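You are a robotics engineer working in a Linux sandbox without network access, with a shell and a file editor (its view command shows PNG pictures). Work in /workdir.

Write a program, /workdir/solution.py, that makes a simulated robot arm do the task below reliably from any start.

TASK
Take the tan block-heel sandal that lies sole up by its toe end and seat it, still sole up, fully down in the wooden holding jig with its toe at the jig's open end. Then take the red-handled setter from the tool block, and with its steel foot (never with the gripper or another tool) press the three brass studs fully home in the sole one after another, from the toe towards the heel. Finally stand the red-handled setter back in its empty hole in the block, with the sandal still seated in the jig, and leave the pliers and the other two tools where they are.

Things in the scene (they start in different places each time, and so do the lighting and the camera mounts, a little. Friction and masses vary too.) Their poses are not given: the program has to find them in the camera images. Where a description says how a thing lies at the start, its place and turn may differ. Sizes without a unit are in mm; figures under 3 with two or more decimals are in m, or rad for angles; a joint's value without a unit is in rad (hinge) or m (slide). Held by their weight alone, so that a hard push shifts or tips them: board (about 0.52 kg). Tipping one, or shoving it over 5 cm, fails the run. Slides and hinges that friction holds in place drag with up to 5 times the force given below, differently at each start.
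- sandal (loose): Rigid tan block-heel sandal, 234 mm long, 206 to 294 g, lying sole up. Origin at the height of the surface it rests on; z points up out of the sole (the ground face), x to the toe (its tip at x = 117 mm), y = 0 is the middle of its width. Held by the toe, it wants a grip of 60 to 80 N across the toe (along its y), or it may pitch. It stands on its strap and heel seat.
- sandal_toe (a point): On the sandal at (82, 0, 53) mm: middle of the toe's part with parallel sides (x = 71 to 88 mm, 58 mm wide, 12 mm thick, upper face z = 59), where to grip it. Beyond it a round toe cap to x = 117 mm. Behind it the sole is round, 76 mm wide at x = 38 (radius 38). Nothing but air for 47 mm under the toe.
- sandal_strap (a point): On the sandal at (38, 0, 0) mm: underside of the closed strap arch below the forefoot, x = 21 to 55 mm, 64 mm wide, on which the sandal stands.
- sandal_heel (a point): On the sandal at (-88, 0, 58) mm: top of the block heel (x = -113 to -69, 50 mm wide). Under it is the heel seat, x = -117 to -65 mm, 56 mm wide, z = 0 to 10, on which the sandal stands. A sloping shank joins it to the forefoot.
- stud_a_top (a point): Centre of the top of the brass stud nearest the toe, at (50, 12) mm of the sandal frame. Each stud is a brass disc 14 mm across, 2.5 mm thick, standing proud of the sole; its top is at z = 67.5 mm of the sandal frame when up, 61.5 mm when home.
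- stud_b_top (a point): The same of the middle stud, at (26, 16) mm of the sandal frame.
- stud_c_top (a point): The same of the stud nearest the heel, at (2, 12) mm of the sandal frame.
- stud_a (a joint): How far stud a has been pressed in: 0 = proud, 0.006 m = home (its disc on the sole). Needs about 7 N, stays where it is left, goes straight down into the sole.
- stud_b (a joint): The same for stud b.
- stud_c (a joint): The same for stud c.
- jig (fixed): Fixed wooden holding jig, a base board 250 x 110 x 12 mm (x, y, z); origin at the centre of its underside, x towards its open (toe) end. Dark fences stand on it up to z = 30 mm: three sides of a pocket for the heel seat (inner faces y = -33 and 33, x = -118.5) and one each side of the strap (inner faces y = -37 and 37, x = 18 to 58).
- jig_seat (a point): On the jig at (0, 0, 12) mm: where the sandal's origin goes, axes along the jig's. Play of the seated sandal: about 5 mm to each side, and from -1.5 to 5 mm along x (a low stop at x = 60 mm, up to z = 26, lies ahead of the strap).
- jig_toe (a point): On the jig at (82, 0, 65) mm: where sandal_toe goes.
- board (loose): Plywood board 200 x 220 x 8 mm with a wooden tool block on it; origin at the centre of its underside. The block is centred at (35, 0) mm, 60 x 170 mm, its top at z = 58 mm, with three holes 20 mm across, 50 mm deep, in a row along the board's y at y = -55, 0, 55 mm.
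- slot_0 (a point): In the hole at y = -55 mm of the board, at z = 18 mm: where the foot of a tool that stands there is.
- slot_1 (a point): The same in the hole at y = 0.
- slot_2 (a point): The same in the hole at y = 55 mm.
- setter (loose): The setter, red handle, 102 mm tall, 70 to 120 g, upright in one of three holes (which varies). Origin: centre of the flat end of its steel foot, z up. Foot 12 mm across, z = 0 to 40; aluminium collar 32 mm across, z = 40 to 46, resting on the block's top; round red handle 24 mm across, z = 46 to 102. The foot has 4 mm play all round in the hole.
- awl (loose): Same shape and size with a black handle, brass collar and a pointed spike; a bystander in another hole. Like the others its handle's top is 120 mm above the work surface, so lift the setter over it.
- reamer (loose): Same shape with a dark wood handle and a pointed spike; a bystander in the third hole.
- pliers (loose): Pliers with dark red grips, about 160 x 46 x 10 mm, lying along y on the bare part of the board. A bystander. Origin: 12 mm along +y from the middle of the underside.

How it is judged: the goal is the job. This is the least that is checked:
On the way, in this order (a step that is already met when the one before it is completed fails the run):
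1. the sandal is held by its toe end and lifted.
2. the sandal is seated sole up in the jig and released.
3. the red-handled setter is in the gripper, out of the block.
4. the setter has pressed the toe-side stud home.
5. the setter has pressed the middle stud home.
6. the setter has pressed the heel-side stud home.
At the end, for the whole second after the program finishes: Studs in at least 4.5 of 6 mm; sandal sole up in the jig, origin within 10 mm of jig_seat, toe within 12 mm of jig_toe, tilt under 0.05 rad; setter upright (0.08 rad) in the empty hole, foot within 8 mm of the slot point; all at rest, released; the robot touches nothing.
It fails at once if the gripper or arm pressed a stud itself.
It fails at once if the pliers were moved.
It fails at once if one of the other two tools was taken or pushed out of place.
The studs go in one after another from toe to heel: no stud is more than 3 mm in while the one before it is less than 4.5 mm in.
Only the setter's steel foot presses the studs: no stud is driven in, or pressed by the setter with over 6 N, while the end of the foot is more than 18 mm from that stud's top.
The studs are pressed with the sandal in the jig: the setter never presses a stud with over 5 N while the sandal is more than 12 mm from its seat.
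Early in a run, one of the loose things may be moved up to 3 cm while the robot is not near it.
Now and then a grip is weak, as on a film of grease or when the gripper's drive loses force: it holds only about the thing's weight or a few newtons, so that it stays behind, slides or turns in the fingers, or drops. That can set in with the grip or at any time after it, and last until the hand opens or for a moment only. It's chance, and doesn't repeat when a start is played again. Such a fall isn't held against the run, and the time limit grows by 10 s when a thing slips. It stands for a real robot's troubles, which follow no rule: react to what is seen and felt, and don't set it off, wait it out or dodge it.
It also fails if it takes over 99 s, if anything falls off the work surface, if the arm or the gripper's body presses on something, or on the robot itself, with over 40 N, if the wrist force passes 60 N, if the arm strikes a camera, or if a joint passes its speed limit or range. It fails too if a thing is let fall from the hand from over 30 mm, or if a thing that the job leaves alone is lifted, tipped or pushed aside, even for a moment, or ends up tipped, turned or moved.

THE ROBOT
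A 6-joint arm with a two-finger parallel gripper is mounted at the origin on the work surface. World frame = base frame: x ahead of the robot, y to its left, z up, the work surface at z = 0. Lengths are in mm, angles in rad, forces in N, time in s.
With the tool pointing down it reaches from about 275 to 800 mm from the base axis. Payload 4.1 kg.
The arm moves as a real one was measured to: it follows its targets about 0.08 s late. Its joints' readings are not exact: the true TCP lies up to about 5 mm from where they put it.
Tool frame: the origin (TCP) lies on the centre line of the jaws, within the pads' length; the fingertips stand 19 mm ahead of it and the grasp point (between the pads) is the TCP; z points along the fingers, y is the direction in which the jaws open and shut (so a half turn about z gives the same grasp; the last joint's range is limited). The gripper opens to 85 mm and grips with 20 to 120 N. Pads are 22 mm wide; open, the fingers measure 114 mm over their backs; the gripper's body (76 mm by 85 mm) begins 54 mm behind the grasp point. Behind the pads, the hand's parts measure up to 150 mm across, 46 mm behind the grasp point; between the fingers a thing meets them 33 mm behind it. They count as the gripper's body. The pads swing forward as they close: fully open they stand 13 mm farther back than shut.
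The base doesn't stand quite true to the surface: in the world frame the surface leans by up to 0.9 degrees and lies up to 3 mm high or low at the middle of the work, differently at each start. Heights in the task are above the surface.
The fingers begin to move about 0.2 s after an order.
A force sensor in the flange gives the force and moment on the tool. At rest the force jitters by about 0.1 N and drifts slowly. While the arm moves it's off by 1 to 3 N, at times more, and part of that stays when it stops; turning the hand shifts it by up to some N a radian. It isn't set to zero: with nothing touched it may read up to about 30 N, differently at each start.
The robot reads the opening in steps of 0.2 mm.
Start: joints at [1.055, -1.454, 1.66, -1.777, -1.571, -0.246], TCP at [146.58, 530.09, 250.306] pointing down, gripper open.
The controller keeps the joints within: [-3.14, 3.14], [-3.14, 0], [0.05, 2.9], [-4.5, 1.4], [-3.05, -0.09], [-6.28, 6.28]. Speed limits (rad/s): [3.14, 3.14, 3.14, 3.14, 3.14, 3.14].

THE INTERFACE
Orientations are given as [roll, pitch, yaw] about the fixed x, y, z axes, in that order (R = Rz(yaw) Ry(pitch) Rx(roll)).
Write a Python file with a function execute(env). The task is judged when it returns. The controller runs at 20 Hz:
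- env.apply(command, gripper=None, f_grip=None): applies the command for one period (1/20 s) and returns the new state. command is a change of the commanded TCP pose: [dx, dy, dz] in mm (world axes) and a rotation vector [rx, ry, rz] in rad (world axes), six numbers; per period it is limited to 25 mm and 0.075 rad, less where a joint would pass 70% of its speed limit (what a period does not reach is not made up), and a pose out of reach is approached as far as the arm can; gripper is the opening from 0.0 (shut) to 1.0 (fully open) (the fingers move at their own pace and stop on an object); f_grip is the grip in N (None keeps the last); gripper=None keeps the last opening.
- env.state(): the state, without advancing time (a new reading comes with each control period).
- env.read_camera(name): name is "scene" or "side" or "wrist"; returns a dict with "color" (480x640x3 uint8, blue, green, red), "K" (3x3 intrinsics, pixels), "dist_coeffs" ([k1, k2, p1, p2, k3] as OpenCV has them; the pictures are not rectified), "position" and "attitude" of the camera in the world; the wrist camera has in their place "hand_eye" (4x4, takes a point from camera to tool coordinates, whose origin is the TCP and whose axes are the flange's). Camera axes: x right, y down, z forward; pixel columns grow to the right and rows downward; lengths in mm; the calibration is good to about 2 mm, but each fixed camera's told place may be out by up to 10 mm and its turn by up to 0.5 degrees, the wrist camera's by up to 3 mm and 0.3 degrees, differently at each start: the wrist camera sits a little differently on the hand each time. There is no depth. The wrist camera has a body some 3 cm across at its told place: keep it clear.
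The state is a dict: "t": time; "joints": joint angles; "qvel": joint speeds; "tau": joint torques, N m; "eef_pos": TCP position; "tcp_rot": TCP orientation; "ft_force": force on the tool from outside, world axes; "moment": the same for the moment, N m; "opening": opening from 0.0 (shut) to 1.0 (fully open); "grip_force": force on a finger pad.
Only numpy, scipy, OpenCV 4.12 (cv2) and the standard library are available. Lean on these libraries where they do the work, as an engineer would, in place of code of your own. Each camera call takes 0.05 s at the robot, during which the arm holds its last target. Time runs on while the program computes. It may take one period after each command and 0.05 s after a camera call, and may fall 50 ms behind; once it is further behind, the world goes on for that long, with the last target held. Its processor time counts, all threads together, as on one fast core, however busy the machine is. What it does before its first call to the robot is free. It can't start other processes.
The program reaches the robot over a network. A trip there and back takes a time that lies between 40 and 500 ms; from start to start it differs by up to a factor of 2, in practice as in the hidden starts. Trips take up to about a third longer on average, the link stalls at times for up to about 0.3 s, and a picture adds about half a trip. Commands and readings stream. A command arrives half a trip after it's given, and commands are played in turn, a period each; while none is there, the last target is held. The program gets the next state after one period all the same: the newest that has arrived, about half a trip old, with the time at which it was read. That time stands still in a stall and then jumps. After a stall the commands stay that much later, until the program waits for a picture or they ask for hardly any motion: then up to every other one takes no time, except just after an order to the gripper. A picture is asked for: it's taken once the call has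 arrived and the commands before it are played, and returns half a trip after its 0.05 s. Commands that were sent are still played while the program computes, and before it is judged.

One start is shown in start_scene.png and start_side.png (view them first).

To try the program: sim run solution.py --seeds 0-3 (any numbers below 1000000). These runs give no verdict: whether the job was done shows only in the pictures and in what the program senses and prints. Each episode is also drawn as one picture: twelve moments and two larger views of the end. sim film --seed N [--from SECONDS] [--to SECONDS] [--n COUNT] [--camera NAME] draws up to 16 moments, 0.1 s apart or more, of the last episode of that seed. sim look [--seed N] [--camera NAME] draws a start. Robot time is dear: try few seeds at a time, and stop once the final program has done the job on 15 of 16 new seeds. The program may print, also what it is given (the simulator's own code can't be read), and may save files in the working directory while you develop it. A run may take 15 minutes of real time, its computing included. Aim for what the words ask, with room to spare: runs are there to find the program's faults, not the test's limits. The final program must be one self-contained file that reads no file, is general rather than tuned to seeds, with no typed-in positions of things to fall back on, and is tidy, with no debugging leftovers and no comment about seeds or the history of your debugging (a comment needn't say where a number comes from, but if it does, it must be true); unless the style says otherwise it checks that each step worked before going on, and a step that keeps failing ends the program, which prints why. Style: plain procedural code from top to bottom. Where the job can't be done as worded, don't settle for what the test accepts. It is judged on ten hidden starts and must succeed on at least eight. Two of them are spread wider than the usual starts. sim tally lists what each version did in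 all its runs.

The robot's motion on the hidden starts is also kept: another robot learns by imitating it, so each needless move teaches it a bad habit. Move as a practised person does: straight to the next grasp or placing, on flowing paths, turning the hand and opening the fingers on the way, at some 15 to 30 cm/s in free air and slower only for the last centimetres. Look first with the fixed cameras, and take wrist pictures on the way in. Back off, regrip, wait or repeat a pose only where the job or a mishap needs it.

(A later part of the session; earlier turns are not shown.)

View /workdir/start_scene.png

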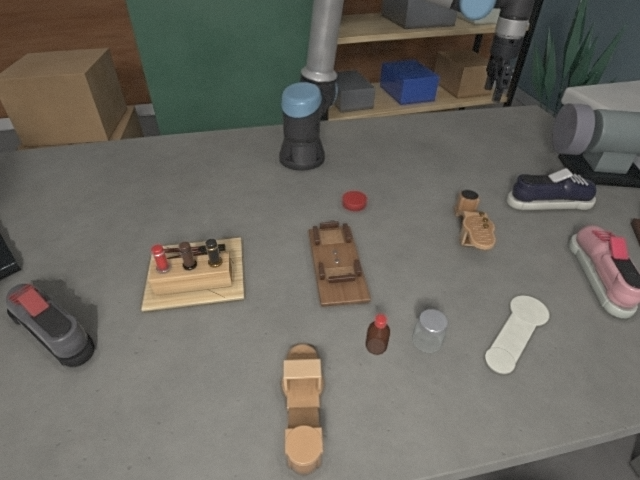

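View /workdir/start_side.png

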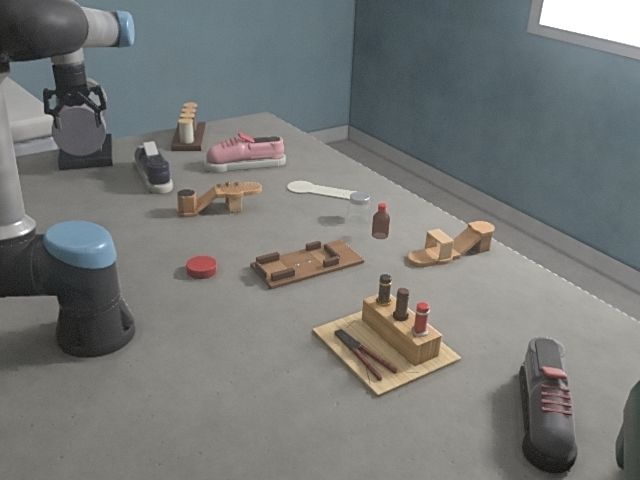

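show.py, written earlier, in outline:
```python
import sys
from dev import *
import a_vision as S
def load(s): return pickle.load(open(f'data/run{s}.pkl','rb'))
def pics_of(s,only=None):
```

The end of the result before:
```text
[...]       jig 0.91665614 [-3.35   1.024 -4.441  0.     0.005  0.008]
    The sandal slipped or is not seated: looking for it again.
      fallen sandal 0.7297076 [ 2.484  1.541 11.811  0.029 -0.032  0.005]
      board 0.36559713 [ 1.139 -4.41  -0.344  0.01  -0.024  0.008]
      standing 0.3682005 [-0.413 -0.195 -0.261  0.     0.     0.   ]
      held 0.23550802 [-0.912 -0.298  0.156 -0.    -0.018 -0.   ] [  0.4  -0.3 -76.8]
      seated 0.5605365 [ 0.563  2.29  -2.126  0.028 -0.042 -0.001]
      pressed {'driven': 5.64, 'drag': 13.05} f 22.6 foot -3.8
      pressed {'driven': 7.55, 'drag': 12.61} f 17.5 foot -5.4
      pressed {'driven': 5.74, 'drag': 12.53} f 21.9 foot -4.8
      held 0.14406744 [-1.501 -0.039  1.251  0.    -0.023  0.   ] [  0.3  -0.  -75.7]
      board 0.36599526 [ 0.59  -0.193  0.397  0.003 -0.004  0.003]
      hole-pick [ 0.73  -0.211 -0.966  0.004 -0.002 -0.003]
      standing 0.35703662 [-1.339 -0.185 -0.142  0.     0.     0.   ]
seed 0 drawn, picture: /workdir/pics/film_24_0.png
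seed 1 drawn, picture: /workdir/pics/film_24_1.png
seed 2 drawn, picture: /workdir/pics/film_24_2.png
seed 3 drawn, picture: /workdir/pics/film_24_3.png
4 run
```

```bash
cd /workdir; ls data; python3 show.py 0,2,3 2,3,4,5; sim film --seed 1 --from 3.0 --to 4.0 --n 6 --camera wrist; python3 - <<'E'
from show import *
for s in (0,2,3):
    pics,log,f=load(s); F=np.array([l[2]['ft_force'] for l in log]); i=np.argmax(F[:,2]); print(s,log[i][2]['t'],F[i]-F[0])
E
```

View /workdir/v.png

View /workdir/pics/film_24_1.png

```text
p1.pkl
run0.pkl
run2.pkl
run3.pkl
run4.pkl
start0.pkl
start1.pkl
start10.pkl
start11.pkl
start12.pkl
start13.pkl
start14.pkl
start15.pkl
start2.pkl
start3.pkl
start4.pkl
start5.pkl
start6.pkl
start7.pkl
start8.pkl
start9.pkl
picture: /workdir/pics/part_0_1.png
0 23.65 [-7.36187599  2.20620358 59.82923915]
2 20.6083 [-8.98276733  0.78860025 20.58468151]
3 11.1917 [-2.36697727 -6.77651344 27.52458041]
```

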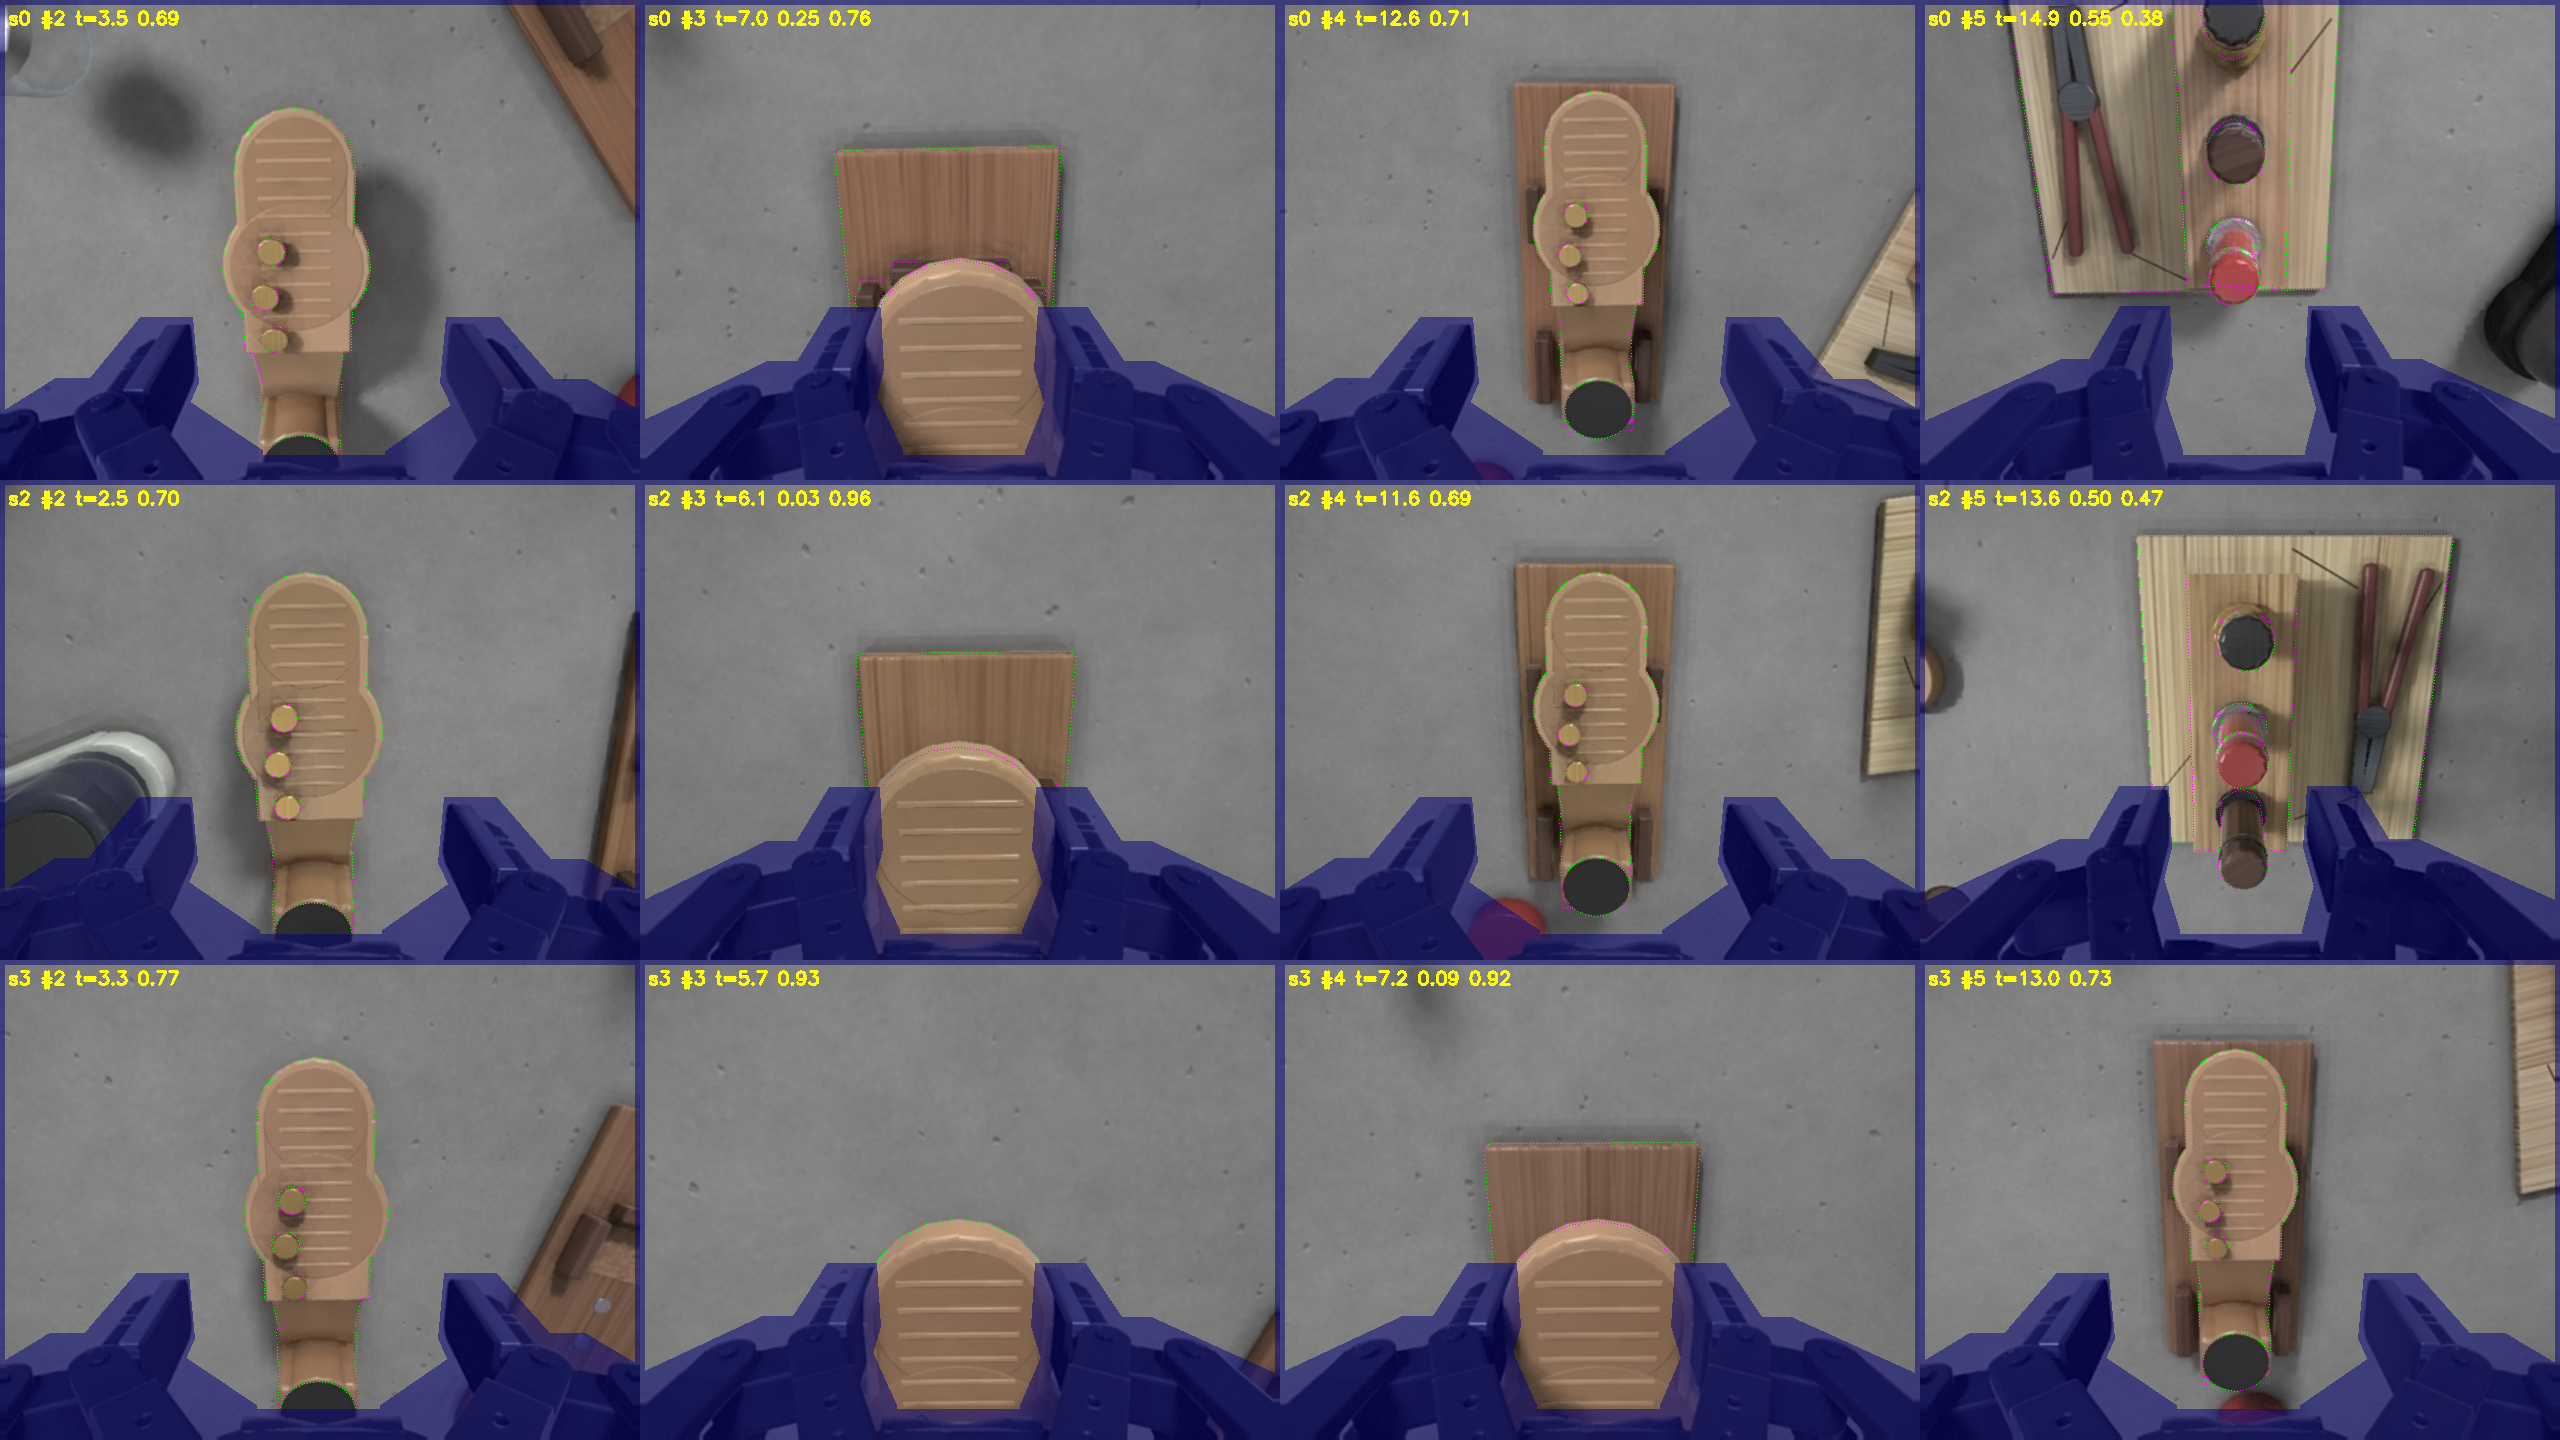

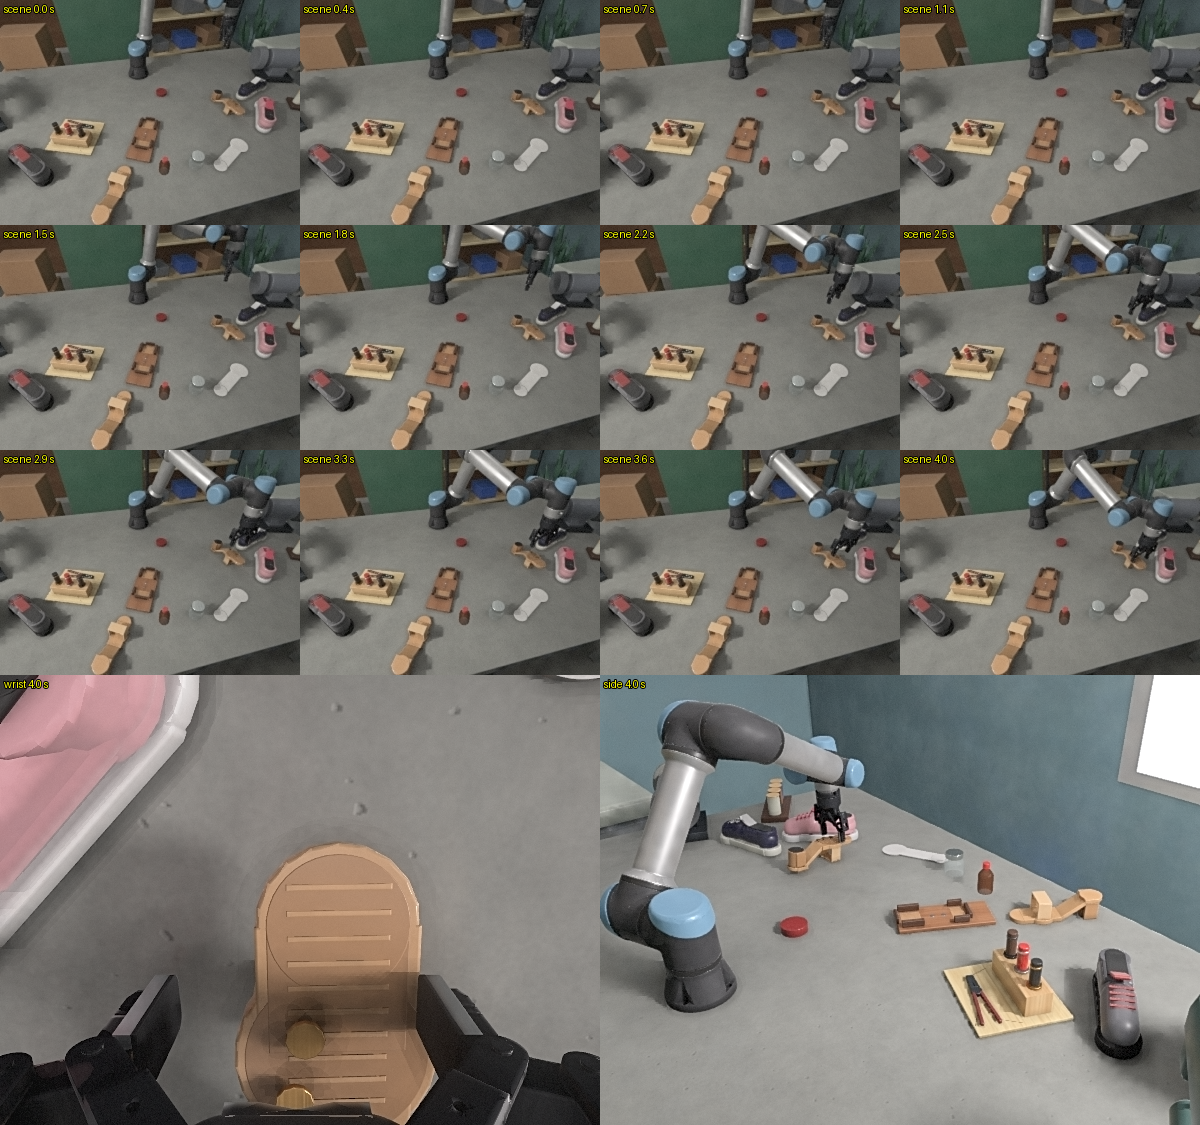

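```bash
cd /workdir; sim film --seed 1 --from 2.5 --to 4.0 --n 16 --camera wrist; python3 show.py t 0 20.4 24.2
```

```text
picture: /workdir/pics/part_1_1.png
20.40 cz 150.47 [552.54 -61.47 154.97] [ 4.65  8.87 -3.15] [ 0.46  0.42 -0.11] o 21.9 g 99 
20.44 cz 150.09 [552.53 -61.47 154.35] [ 5.23  9.26 -3.41] [ 0.47  0.40 -0.11] o 21.9 g 99 
20.50 cz 150.09 [552.53 -61.49 153.48] [ 5.13  9.05 -3.72] [ 0.49  0.40 -0.11] o 21.9 g 99 
20.54 cz 150.09 [552.54 -61.46 152.86] [4.49 9.41 0.63] [ 0.54  0.52 -0.11] o 21.9 g 99 
20.60 cz 150.21 [552.90 -61.56 152.55] [ 4.33 10.43 10.32] [ 0.84  0.77 -0.12] o 21.9 g 100 
20.65 cz 150.85 [553.15 -61.61 152.43] [ 4.15 10.71 13.99] [ 0.95  0.81 -0.11] o 21.9 g 100 
20.70 cz 152.37 [553.28 -61.63 152.41] [ 3.96 10.98 14.42] [ 0.98  0.84 -0.11] o 21.9 g 101 
20.75 cz 154.83 [553.31 -61.62 152.41] [ 3.93 10.94 14.49] [ 0.98  0.85 -0.12] o 21.9 g 101 
20.80 cz 157.90 [553.28 -61.63 152.45] [ 3.89 10.79 13.13] [ 0.95  0.84 -0.12] o 21.9 g 100 
20.85 cz 160.77 [553.14 -61.58 152.56] [ 4.00 10.20  7.98] [ 0.82  0.76 -0.11] o 21.9 g 100 
20.90 cz 162.82 [552.79 -61.51 152.86] [ 4.96  8.59 -6.06] [ 0.25  0.25 -0.10] o 21.9 g 99 
20.95 cz 163.86 [552.30 -61.41 153.57] [  6.68   8.44 -16.89] [ 0.18 -0.35 -0.11] o 21.9 g 98 
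21.00 cz 163.86 [551.89 -61.28 155.44] [  6.86   8.23 -16.09] [ 0.17 -0.41 -0.11] o 21.9 g 98 
21.04 cz 163.01 [551.32 -61.11 157.68] [  6.86   7.75 -16.19] [ 0.13 -0.43 -0.10] o 21.9 g 98 
21.09 cz 161.72 [549.76 -60.63 160.34] [  8.37   7.88 -15.88] [ 0.13 -0.46 -0.10] o 21.9 g 98 
21.14 cz 160.25 [546.84 -59.68 162.30] [  7.88   8.84 -15.25] [ 0.15 -0.47 -0.12] o 21.9 g 98 
21.20 cz 158.83 [542.09 -58.12 163.51] [  7.15   8.09 -14.56] [ 0.16 -0.38 -0.11] o 21.9 g 98 
21.24 cz 157.73 [538.32 -56.88 163.54] [  7.53   8.15 -15.17] [ 0.17 -0.33 -0.11] o 21.9 g 98 
21.29 cz 156.98 [534.33 -55.55 162.86] [  6.25   9.51 -16.16] [ 0.20 -0.28 -0.11] o 21.9 g 98 
21.33 cz 156.23 [531.88 -54.74 161.92] [  6.96   8.63 -15.27] [ 0.21 -0.28 -0.11] o 21.9 g 98 
21.39 cz 155.48 [529.92 -54.08 160.33] [  6.55   8.43 -15.57] [ 0.19 -0.31 -0.10] o 21.9 g 98 
21.45 cz 154.73 [529.25 -53.86 158.84] [ 5.65  9.58 -4.87] [ 0.44  0.14 -0.11] o 21.9 g 99 
21.50 cz 153.98 [529.39 -53.92 158.34] [ 5.09  9.73 -4.04] [ 0.47  0.30 -0.11] o 21.9 g 99 
21.55 cz 153.23 [529.43 -53.92 157.69] [ 4.57  9.98 -3.86] [ 0.51  0.35 -0.11] o 21.9 g 99 
21.60 cz 152.48 [529.40 -53.92 156.92] [ 5.28  9.40 -3.77] [ 0.51  0.36 -0.12] o 21.9 g 99 
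21.63 cz 151.73 [529.41 -53.92 156.42] [ 4.98  9.35 -4.25] [ 0.51  0.37 -0.11] o 21.9 g 99 
21.68 cz 150.98 [529.42 -53.91 155.70] [ 4.99  9.77 -4.00] [ 0.53  0.37 -0.11] o 21.9 g 99 
21.74 cz 150.23 [529.40 -53.91 154.80] [ 4.96  9.90 -3.63] [ 0.56  0.38 -0.12] o 21.9 g 99 
21.80 cz 150.13 [529.41 -53.90 153.93] [ 5.15  9.98 -3.32] [ 0.56  0.38 -0.11] o 21.9 g 99 
21.85 cz 150.09 [529.41 -53.91 153.19] [ 5.37  9.65 -2.83] [ 0.55  0.39 -0.11] o 21.9 g 99 
21.90 cz 150.04 [529.53 -53.96 152.63] [ 2.56 10.41  8.53] [ 0.82  1.10 -0.11] o 21.9 g 100 
21.95 cz 150.16 [529.83 -54.07 152.47] [ 1.85 10.64 15.23] [ 0.88  1.39 -0.11] o 21.9 g 101 
22.00 cz 150.80 [530.03 -54.14 152.40] [ 0.65 10.95 17.98] [ 0.96  1.66 -0.11] o 21.9 g 101 
22.04 cz 152.33 [530.05 -54.12 152.38] [ 0.24 11.08 18.52] [ 1.01  1.82 -0.11] o 21.9 g 101 
22.10 cz 154.78 [530.13 -54.17 152.40] [ 1.86 10.01 16.93] [ 0.73  1.25 -0.11] o 21.9 g 101 
22.15 cz 157.82 [530.14 -54.17 152.42] [ 1.82 10.36 15.58] [ 0.76  1.25 -0.11] o 21.9 g 101 
22.20 cz 160.65 [530.05 -54.16 152.55] [4.04 9.48 8.07] [ 0.49  0.58 -0.10] o 21.9 g 100 
22.25 cz 162.63 [529.83 -54.11 152.87] [ 8.12  7.69 -7.91] [-0.02 -0.86 -0.10] o 21.9 g 98 
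22.30 cz 163.60 [529.21 -53.90 153.52] [  7.22   8.84 -16.67] [ 0.19 -0.35 -0.11] o 21.9 g 98 
22.35 cz 163.53 [528.74 -53.82 155.40] [  7.14   9.11 -16.27] [ 0.17 -0.41 -0.11] o 21.9 g 98 
22.40 cz 162.62 [527.91 -53.84 158.07] [  7.26   9.02 -15.89] [ 0.19 -0.46 -0.11] o 21.9 g 98 
22.45 cz 161.30 [525.97 -53.90 160.59] [  7.95   8.84 -15.28] [ 0.18 -0.49 -0.10] o 21.9 g 98 
22.49 cz 159.81 [523.27 -53.96 162.12] [  7.19   8.34 -15.77] [ 0.17 -0.46 -0.11] o 21.9 g 98 
22.55 cz 158.39 [518.24 -54.07 163.25] [  7.00   7.88 -16.21] [ 0.15 -0.39 -0.11] o 21.9 g 98 
22.60 cz 157.31 [513.52 -54.10 163.13] [  5.63   8.65 -15.08] [ 0.17 -0.30 -0.11] o 21.9 g 98 
22.64 cz 156.56 [510.12 -54.14 162.48] [  5.66   7.87 -15.67] [ 0.15 -0.28 -0.10] o 21.9 g 98 
22.69 cz 155.81 [507.22 -54.15 161.29] [  6.40   8.31 -15.48] [ 0.17 -0.28 -0.12] o 21.9 g 98 
22.75 cz 155.06 [505.43 -54.17 159.65] [  6.79   8.79 -15.76] [ 0.18 -0.32 -0.12] o 21.9 g 98 
22.79 cz 154.31 [505.01 -54.19 158.65] [ 5.49  9.74 -3.46] [ 0.55  0.28 -0.12] o 21.9 g 99 
22.85 cz 153.56 [505.11 -54.29 157.98] [ 5.27 10.15 -3.32] [ 0.58  0.30 -0.11] o 21.9 g 99 
22.90 cz 152.81 [505.09 -54.29 157.21] [ 5.17 10.24 -3.19] [ 0.60  0.29 -0.12] o 21.9 g 99 
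22.95 cz 152.06 [505.11 -54.29 156.49] [ 4.89  9.82 -3.25] [ 0.59  0.31 -0.11] o 21.9 g 99 
23.00 cz 151.31 [505.11 -54.29 155.74] [ 4.74  8.99 -2.85] [ 0.57  0.32 -0.11] o 21.9 g 99 
23.05 cz 150.56 [505.11 -54.28 154.99] [ 4.43  8.93 -2.77] [ 0.57  0.32 -0.10] o 21.9 g 99 
23.10 cz 149.81 [505.09 -54.27 154.23] [ 4.87  9.47 -3.14] [ 0.58  0.31 -0.11] o 21.9 g 99 
23.15 cz 149.69 [505.11 -54.27 153.49] [ 5.08  9.73 -3.79] [ 0.59  0.31 -0.11] o 21.9 g 99 
23.20 cz 149.69 [505.11 -54.27 152.72] [ 3.24 10.49  0.91] [ 0.70  0.53 -0.11] o 21.9 g 100 
23.25 cz 149.33 [505.37 -54.37 152.44] [ 2.42 10.46 11.87] [ 0.82  1.13 -0.11] o 21.9 g 100 
23.29 cz 148.58 [505.60 -54.46 152.26] [ 0.03 11.84 19.08] [ 1.14  1.87 -0.11] o 21.9 g 101 
23.35 cz 147.83 [505.82 -54.54 152.14] [ 2.36 10.61 20.96] [ 0.80  1.31 -0.10] o 21.9 g 102 
23.38 cz 147.38 [505.93 -54.61 152.16] [ 0.97 10.91 21.49] [ 0.97  1.64 -0.11] o 21.9 g 102 
23.45 cz 147.38 [505.97 -54.60 152.09] [-0.77 11.66 25.69] [ 1.19  2.14 -0.12] o 21.9 g 102 
23.50 cz 147.56 [506.11 -54.64 151.92] [ 0.63 11.31 30.72] [ 0.96  1.77 -0.11] o 21.9 g 103 
23.55 cz 148.36 [506.35 -54.74 151.70] [-3.23 12.62 41.57] [ 1.53  3.12 -0.12] o 21.9 g 104 
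23.59 cz 150.28 [506.58 -54.84 151.59] [ 0.36 10.46 42.50] [ 0.99  2.09 -0.11] o 21.9 g 104 
23.65 cz 153.62 [506.79 -54.93 151.52] [-2.53 11.13 45.08] [ 1.31  2.75 -0.10] o 21.9 g 104 
23.70 cz 158.41 [506.79 -54.91 151.57] [-1.85 11.02 42.79] [ 1.21  2.52 -0.11] o 21.9 g 104 
23.75 cz 164.65 [506.67 -54.89 151.73] [ 0.67 10.18 32.35] [ 0.83  1.61 -0.10] o 21.9 g 103 
23.80 cz 172.23 [506.39 -54.83 152.16] [ 7.49  7.79 11.23] [ 0.02 -0.45 -0.10] o 21.9 g 100 
23.81 cz 180.71 [506.33 -54.80 152.30] [9.05 7.34 6.31] [-0.15 -0.93 -0.11] o 21.9 g 100 
23.90 cz 189.29 [504.71 -54.21 155.08] [  6.91   8.88 -17.77] [ 0.18 -0.33 -0.11] o 21.9 g 98 
23.95 cz 197.11 [504.58 -54.16 159.50] [  7.35   8.08 -16.37] [ 0.17 -0.31 -0.10] o 21.9 g 98 
23.99 cz 203.65 [504.75 -54.21 163.29] [  7.08   7.96 -17.04] [ 0.15 -0.41 -0.11] o 21.9 g 98 
24.05 cz 208.74 [504.55 -54.16 169.84] [  6.20   9.11 -18.20] [ 0.16 -0.37 -0.11] o 21.9 g 98 
24.06 cz 212.39 [504.56 -54.15 171.04] [  6.22   8.50 -18.16] [ 0.15 -0.36 -0.11] o 21.9 g 98 
24.06 cz 214.60 [504.56 -54.15 171.04] [  6.22   8.50 -18.16] [ 0.15 -0.36 -0.11] o 21.9 g 98 
24.06 cz 215.61 [504.56 -54.15 171.04] [  6.22   8.50 -18.16] [ 0.15 -0.36 -0.11] o 21.9 g 98 
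24.06 cz 215.90 [504.56 -54.15 171.04] [  6.22   8.50 -18.16] [ 0.15 -0.36 -0.11] o 21.9 g 98
```

View /workdir/pics/part_1_1.png

```bash
cd /workdir; python3 show.py t 0 15.6 18.9 | cut -c1-110; python3 show.py 0,2,3 -4,-3,-2
```

View /workdir/v.png

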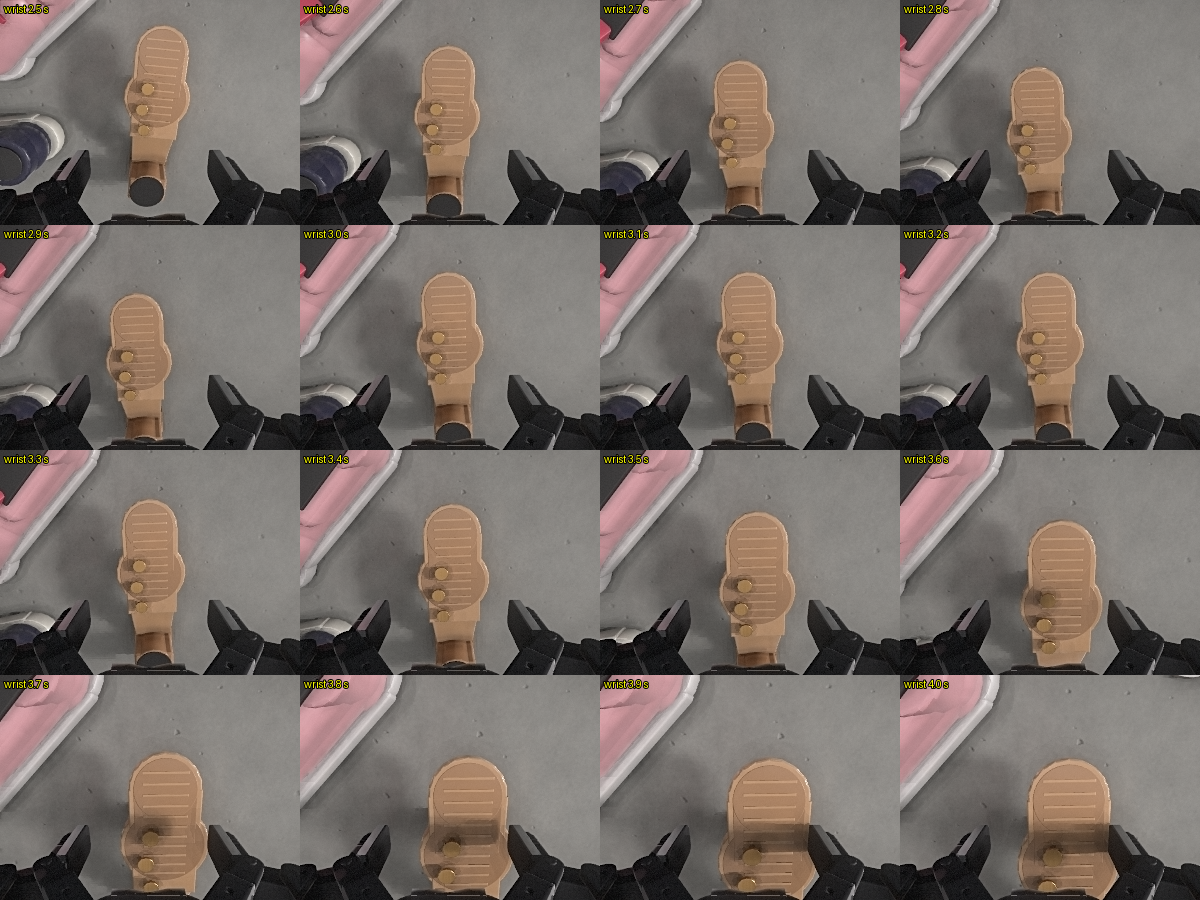

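```text
15.65 cz 101.75 [ 396.24 -437.56  127.24] [  7.63   7.40 -15.45] [ 0.16 -0.37 -0.11] o 50.1 g 0 
15.70 cz 98.41 [ 396.24 -437.54  121.59] [  7.00   8.70 -14.16] [ 0.18 -0.36 -0.11] o 50.1 g 0 
15.74 cz 96.17 [ 396.26 -437.55  117.00] [  7.59   8.37 -14.29] [ 0.16 -0.35 -0.11] o 50.1 g 0 
15.80 cz 95.00 [ 396.25 -437.54  110.73] [  7.00   8.73 -15.10] [ 0.15 -0.36 -0.10] o 50.1 g 0 
15.85 cz 94.60 [ 396.23 -437.49  105.77] [  6.71   8.48 -15.02] [ 0.15 -0.35 -0.10] o 50.1 g 0 0.0
15.89 cz 94.56 [ 396.20 -437.47  102.23] [  7.20   8.59 -15.46] [ 0.17 -0.35 -0.11] o 50.1 g 0 
15.95 cz 94.56 [ 396.16 -437.45   98.39] [  6.98   8.71 -15.30] [ 0.16 -0.35 -0.11] o 50.1 g 0 
16.00 cz 94.56 [ 396.19 -437.46   96.26] [  6.76   8.40 -14.76] [ 0.16 -0.36 -0.10] o 50.1 g 0 
16.05 cz 94.56 [ 396.18 -437.45   95.09] [  6.77   8.06 -15.03] [ 0.15 -0.36 -0.11] o 50.1 g 0 
16.08 cz 94.56 [ 396.18 -437.45   94.71] [  7.16   8.33 -15.05] [ 0.16 -0.36 -0.11] o 50.1 g 0 
16.15 cz 94.56 [ 396.22 -437.51   94.54] [  6.77   8.43 -14.92] [ 0.16 -0.36 -0.11] o 50.1 g 0 
16.20 cz 94.56 [ 396.22 -437.52   94.53] [  6.89   8.32 -14.99] [ 0.16 -0.36 -0.10] o 46.4 g 0 
16.25 cz 94.56 [ 396.23 -437.53   94.55] [  6.87   8.40 -14.85] [ 0.15 -0.36 -0.11] o 39.3 g 0 
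16.30 cz 94.56 [ 396.24 -437.54   94.56] [  6.91   8.31 -14.94] [ 0.16 -0.36 -0.11] o 31.9 g 0 
16.35 cz 94.56 [ 396.25 -437.52   94.54] [  6.69   8.53 -14.69] [ 0.15 -0.36 -0.10] o 24.4 g 0 
16.40 cz 94.56 [ 396.34 -437.69   94.86] [  6.59   8.77 -12.05] [ 0.26 -0.35 -0.10] o 21.9 g 98 
16.40 cz 94.72 [ 396.34 -437.69   94.86] [  6.59   8.77 -12.05] [ 0.26 -0.35 -0.10] o 21.9 g 98 
16.49 cz 95.43 [ 396.34 -437.69   94.85] [  6.94   8.70 -11.81] [ 0.20 -0.38 -0.11] o 21.9 g 98 
16.55 cz 97.13 [ 396.35 -437.69   94.85] [  6.82   9.04 -11.73] [ 0.20 -0.38 -0.11] o 21.9 g 98 
16.59 cz 100.10 [ 396.34 -437.69   94.85] [  6.88   8.71 -11.90] [ 0.20 -0.39 -0.11] o 21.9 g 98 
16.64 cz 104.36 [ 396.35 -437.70   94.87] [  6.86   8.93 -11.72] [ 0.21 -0.38 -0.11] o 21.9 g 98 
16.69 cz 109.92 [ 396.34 -437.68   94.87] [  7.14   8.47 -13.34] [ 0.05 -0.49 -0.12] o 21.9 g 98 
16.75 cz 116.90 [ 396.24 -437.56   95.05] [  6.75   8.83 -16.29] [ 0.17 -0.35 -0.11] o 21.9 g 98 
16.80 cz 125.24 [ 396.18 -437.44   95.83] [  7.28   8.51 -16.67] [ 0.15 -0.37 -0.11] o 21.9 g 98 
16.84 cz 134.81 [ 396.15 -437.39   97.30] [  7.57   8.50 -16.19] [ 0.16 -0.37 -0.11] o 21.9 g 98 
16.89 cz 145.40 [ 396.13 -437.37  100.19] [  7.93   7.73 -16.40] [ 0.13 -0.38 -0.11] o 21.9 g 98 
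16.94 cz 156.96 [ 396.13 -437.37  104.37] [  6.88   7.74 -17.36] [ 0.14 -0.37 -0.11] o 21.9 g 98 
17.00 cz 169.45 [ 396.13 -437.39  110.96] [  6.87   7.92 -16.64] [ 0.14 -0.37 -0.10] o 21.9 g 98 
17.05 cz 182.26 [ 396.15 -437.40  118.08] [  7.51   7.99 -16.19] [ 0.16 -0.38 -0.11] o 21.9 g 98 
17.09 cz 194.30 [ 396.15 -437.41  125.02] [  7.30   7.99 -15.97] [ 0.15 -0.37 -0.11] o 21.9 g 98 
17.15 cz 204.47 [ 396.18 -437.45  136.16] [  6.34   8.98 -15.98] [ 0.15 -0.36 -0.11] o 21.9 g 98 
17.20 cz 212.27 [ 396.19 -437.48  146.86] [  7.13   7.43 -16.95] [ 0.15 -0.35 -0.10] o 21.9 g 98 
17.25 cz 217.69 [ 396.24 -437.50  158.56] [  6.59   8.06 -16.22] [ 0.13 -0.36 -0.10] o 21.9 g 98 
17.30 cz 220.74 [ 396.33 -437.36  170.94] [  5.49   8.58 -16.06] [ 0.12 -0.34 -0.11] o 21.9 g 98 
17.35 cz 221.75 [ 396.70 -436.66  183.44] [  6.67   7.50 -15.91] [ 0.06 -0.33 -0.11] o 21.9 g 98 
17.40 cz 221.49 [ 397.53 -434.77  195.02] [  5.53   7.41 -15.54] [ 0.02 -0.30 -0.10] o 21.9 g 98 
17.45 cz 220.76 [ 399.08 -431.12  204.79] [  5.63   6.59 -15.93] [-0.03 -0.28 -0.09] o 21.9 g 98 
17.50 cz 220.00 [ 401.44 -425.44  212.32] [  6.33   7.38 -15.09] [-0.01 -0.29 -0.10] o 21.9 g 98 
17.55 cz 219.24 [ 404.69 -417.67  217.47] [  6.39   7.98 -15.92] [-0.00 -0.29 -0.11] o 21.9 g 98 
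17.60 cz 218.48 [ 408.71 -407.93  220.32] [  6.40   7.92 -16.37] [ 0.03 -0.31 -0.10] o 21.9 g 98 
17.65 cz 217.72 [ 413.46 -396.61  221.38] [  6.70   8.33 -15.96] [ 0.05 -0.32 -0.11] o 21.9 g 98 
17.70 cz 216.95 [ 418.55 -384.22  221.25] [  5.40   8.05 -15.66] [ 0.13 -0.34 -0.11] o 21.9 g 98 
17.75 cz 216.19 [ 423.84 -371.39  220.62] [  6.61   8.20 -16.02] [ 0.16 -0.35 -0.10] o 21.9 g 98 
17.80 cz 215.43 [ 429.18 -358.45  219.86] [  7.14   7.83 -15.06] [ 0.15 -0.35 -0.11] o 21.9 g 98 
17.85 cz 214.67 [ 434.55 -345.53  219.10] [  7.50   9.06 -16.54] [ 0.16 -0.37 -0.10] o 21.9 g 98 
17.90 cz 213.91 [ 439.91 -332.59  218.32] [  6.81   9.22 -16.31] [ 0.16 -0.35 -0.10] o 21.9 g 98 
17.93 cz 213.15 [ 443.49 -323.98  217.83] [  6.69   9.06 -14.78] [ 0.15 -0.37 -0.10] o 21.9 g 98 
18.00 cz 212.39 [ 450.63 -306.78  216.83] [  5.77   9.10 -16.35] [ 0.16 -0.35 -0.11] o 21.9 g 98 
18.05 cz 211.63 [ 455.99 -293.85  216.06] [  5.88   8.21 -15.49] [ 0.16 -0.35 -0.11] o 21.9 g 98 
18.10 cz 210.87 [ 461.33 -280.96  215.29] [  5.63   7.58 -15.98] [ 0.14 -0.35 -0.11] o 21.9 g 98 
18.15 cz 210.11 [ 466.69 -268.04  214.52] [  5.65   7.91 -16.50] [ 0.15 -0.35 -0.10] o 21.9 g 98 
18.20 cz 209.35 [ 472.06 -255.12  213.78] [  6.03   6.58 -16.97] [ 0.14 -0.34 -0.10] o 21.9 g 98 
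18.25 cz 208.59 [ 477.41 -242.22  213.01] [  5.89   7.18 -16.83] [ 0.15 -0.37 -0.11] o 21.9 g 98 
18.30 cz 207.83 [ 482.77 -229.30  212.25] [  7.75   7.71 -15.28] [ 0.15 -0.36 -0.11] o 21.9 g 98 
18.35 cz 207.07 [ 488.14 -216.41  211.53] [  7.10   8.35 -15.00] [ 0.16 -0.35 -0.10] o 21.9 g 98 
18.40 cz 206.31 [ 493.48 -203.51  210.73] [  6.92   8.57 -15.67] [ 0.15 -0.36 -0.10] o 21.9 g 98 
18.44 cz 205.55 [ 497.93 -192.75  210.09] [  5.77   8.95 -15.46] [ 0.15 -0.36 -0.11] o 21.9 g 98 
18.50 cz 204.81 [ 504.18 -177.69  209.22] [  5.80   7.59 -16.06] [ 0.16 -0.34 -0.09] o 21.9 g 98 
18.55 cz 204.13 [ 509.54 -164.77  208.44] [  5.48   8.31 -15.25] [ 0.15 -0.34 -0.10] o 21.9 g 98 
18.59 cz 203.55 [ 514.00 -154.02  207.81] [  5.61   8.81 -15.29] [ 0.16 -0.36 -0.10] o 21.9 g 98 
18.63 cz 203.09 [ 518.47 -143.27  207.13] [  6.64   8.86 -16.45] [ 0.16 -0.38 -0.10] o 21.9 g 98 
18.68 cz 202.75 [ 523.81 -130.36  206.37] [  5.73   8.49 -15.88] [ 0.17 -0.34 -0.10] o 21.9 g 98 
18.75 cz 202.54 [ 530.88 -113.29  205.40] [  7.15   7.86 -15.10] [ 0.20 -0.39 -0.11] o 21.9 g 98 
18.80 cz 202.43 [ 535.95 -101.03  204.70] [  6.75   9.82 -15.17] [ 0.24 -0.39 -0.10] o 21.9 g 98 
18.85 cz 202.40 [540.55 -89.87 204.04] [  7.04   9.58 -16.37] [ 0.26 -0.43 -0.10] o 21.9 g 98 
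18.89 cz 202.40 [543.84 -81.81 203.55] [  7.97   9.05 -15.55] [ 0.27 -0.43 -0.11] o 21.9 g 98
```

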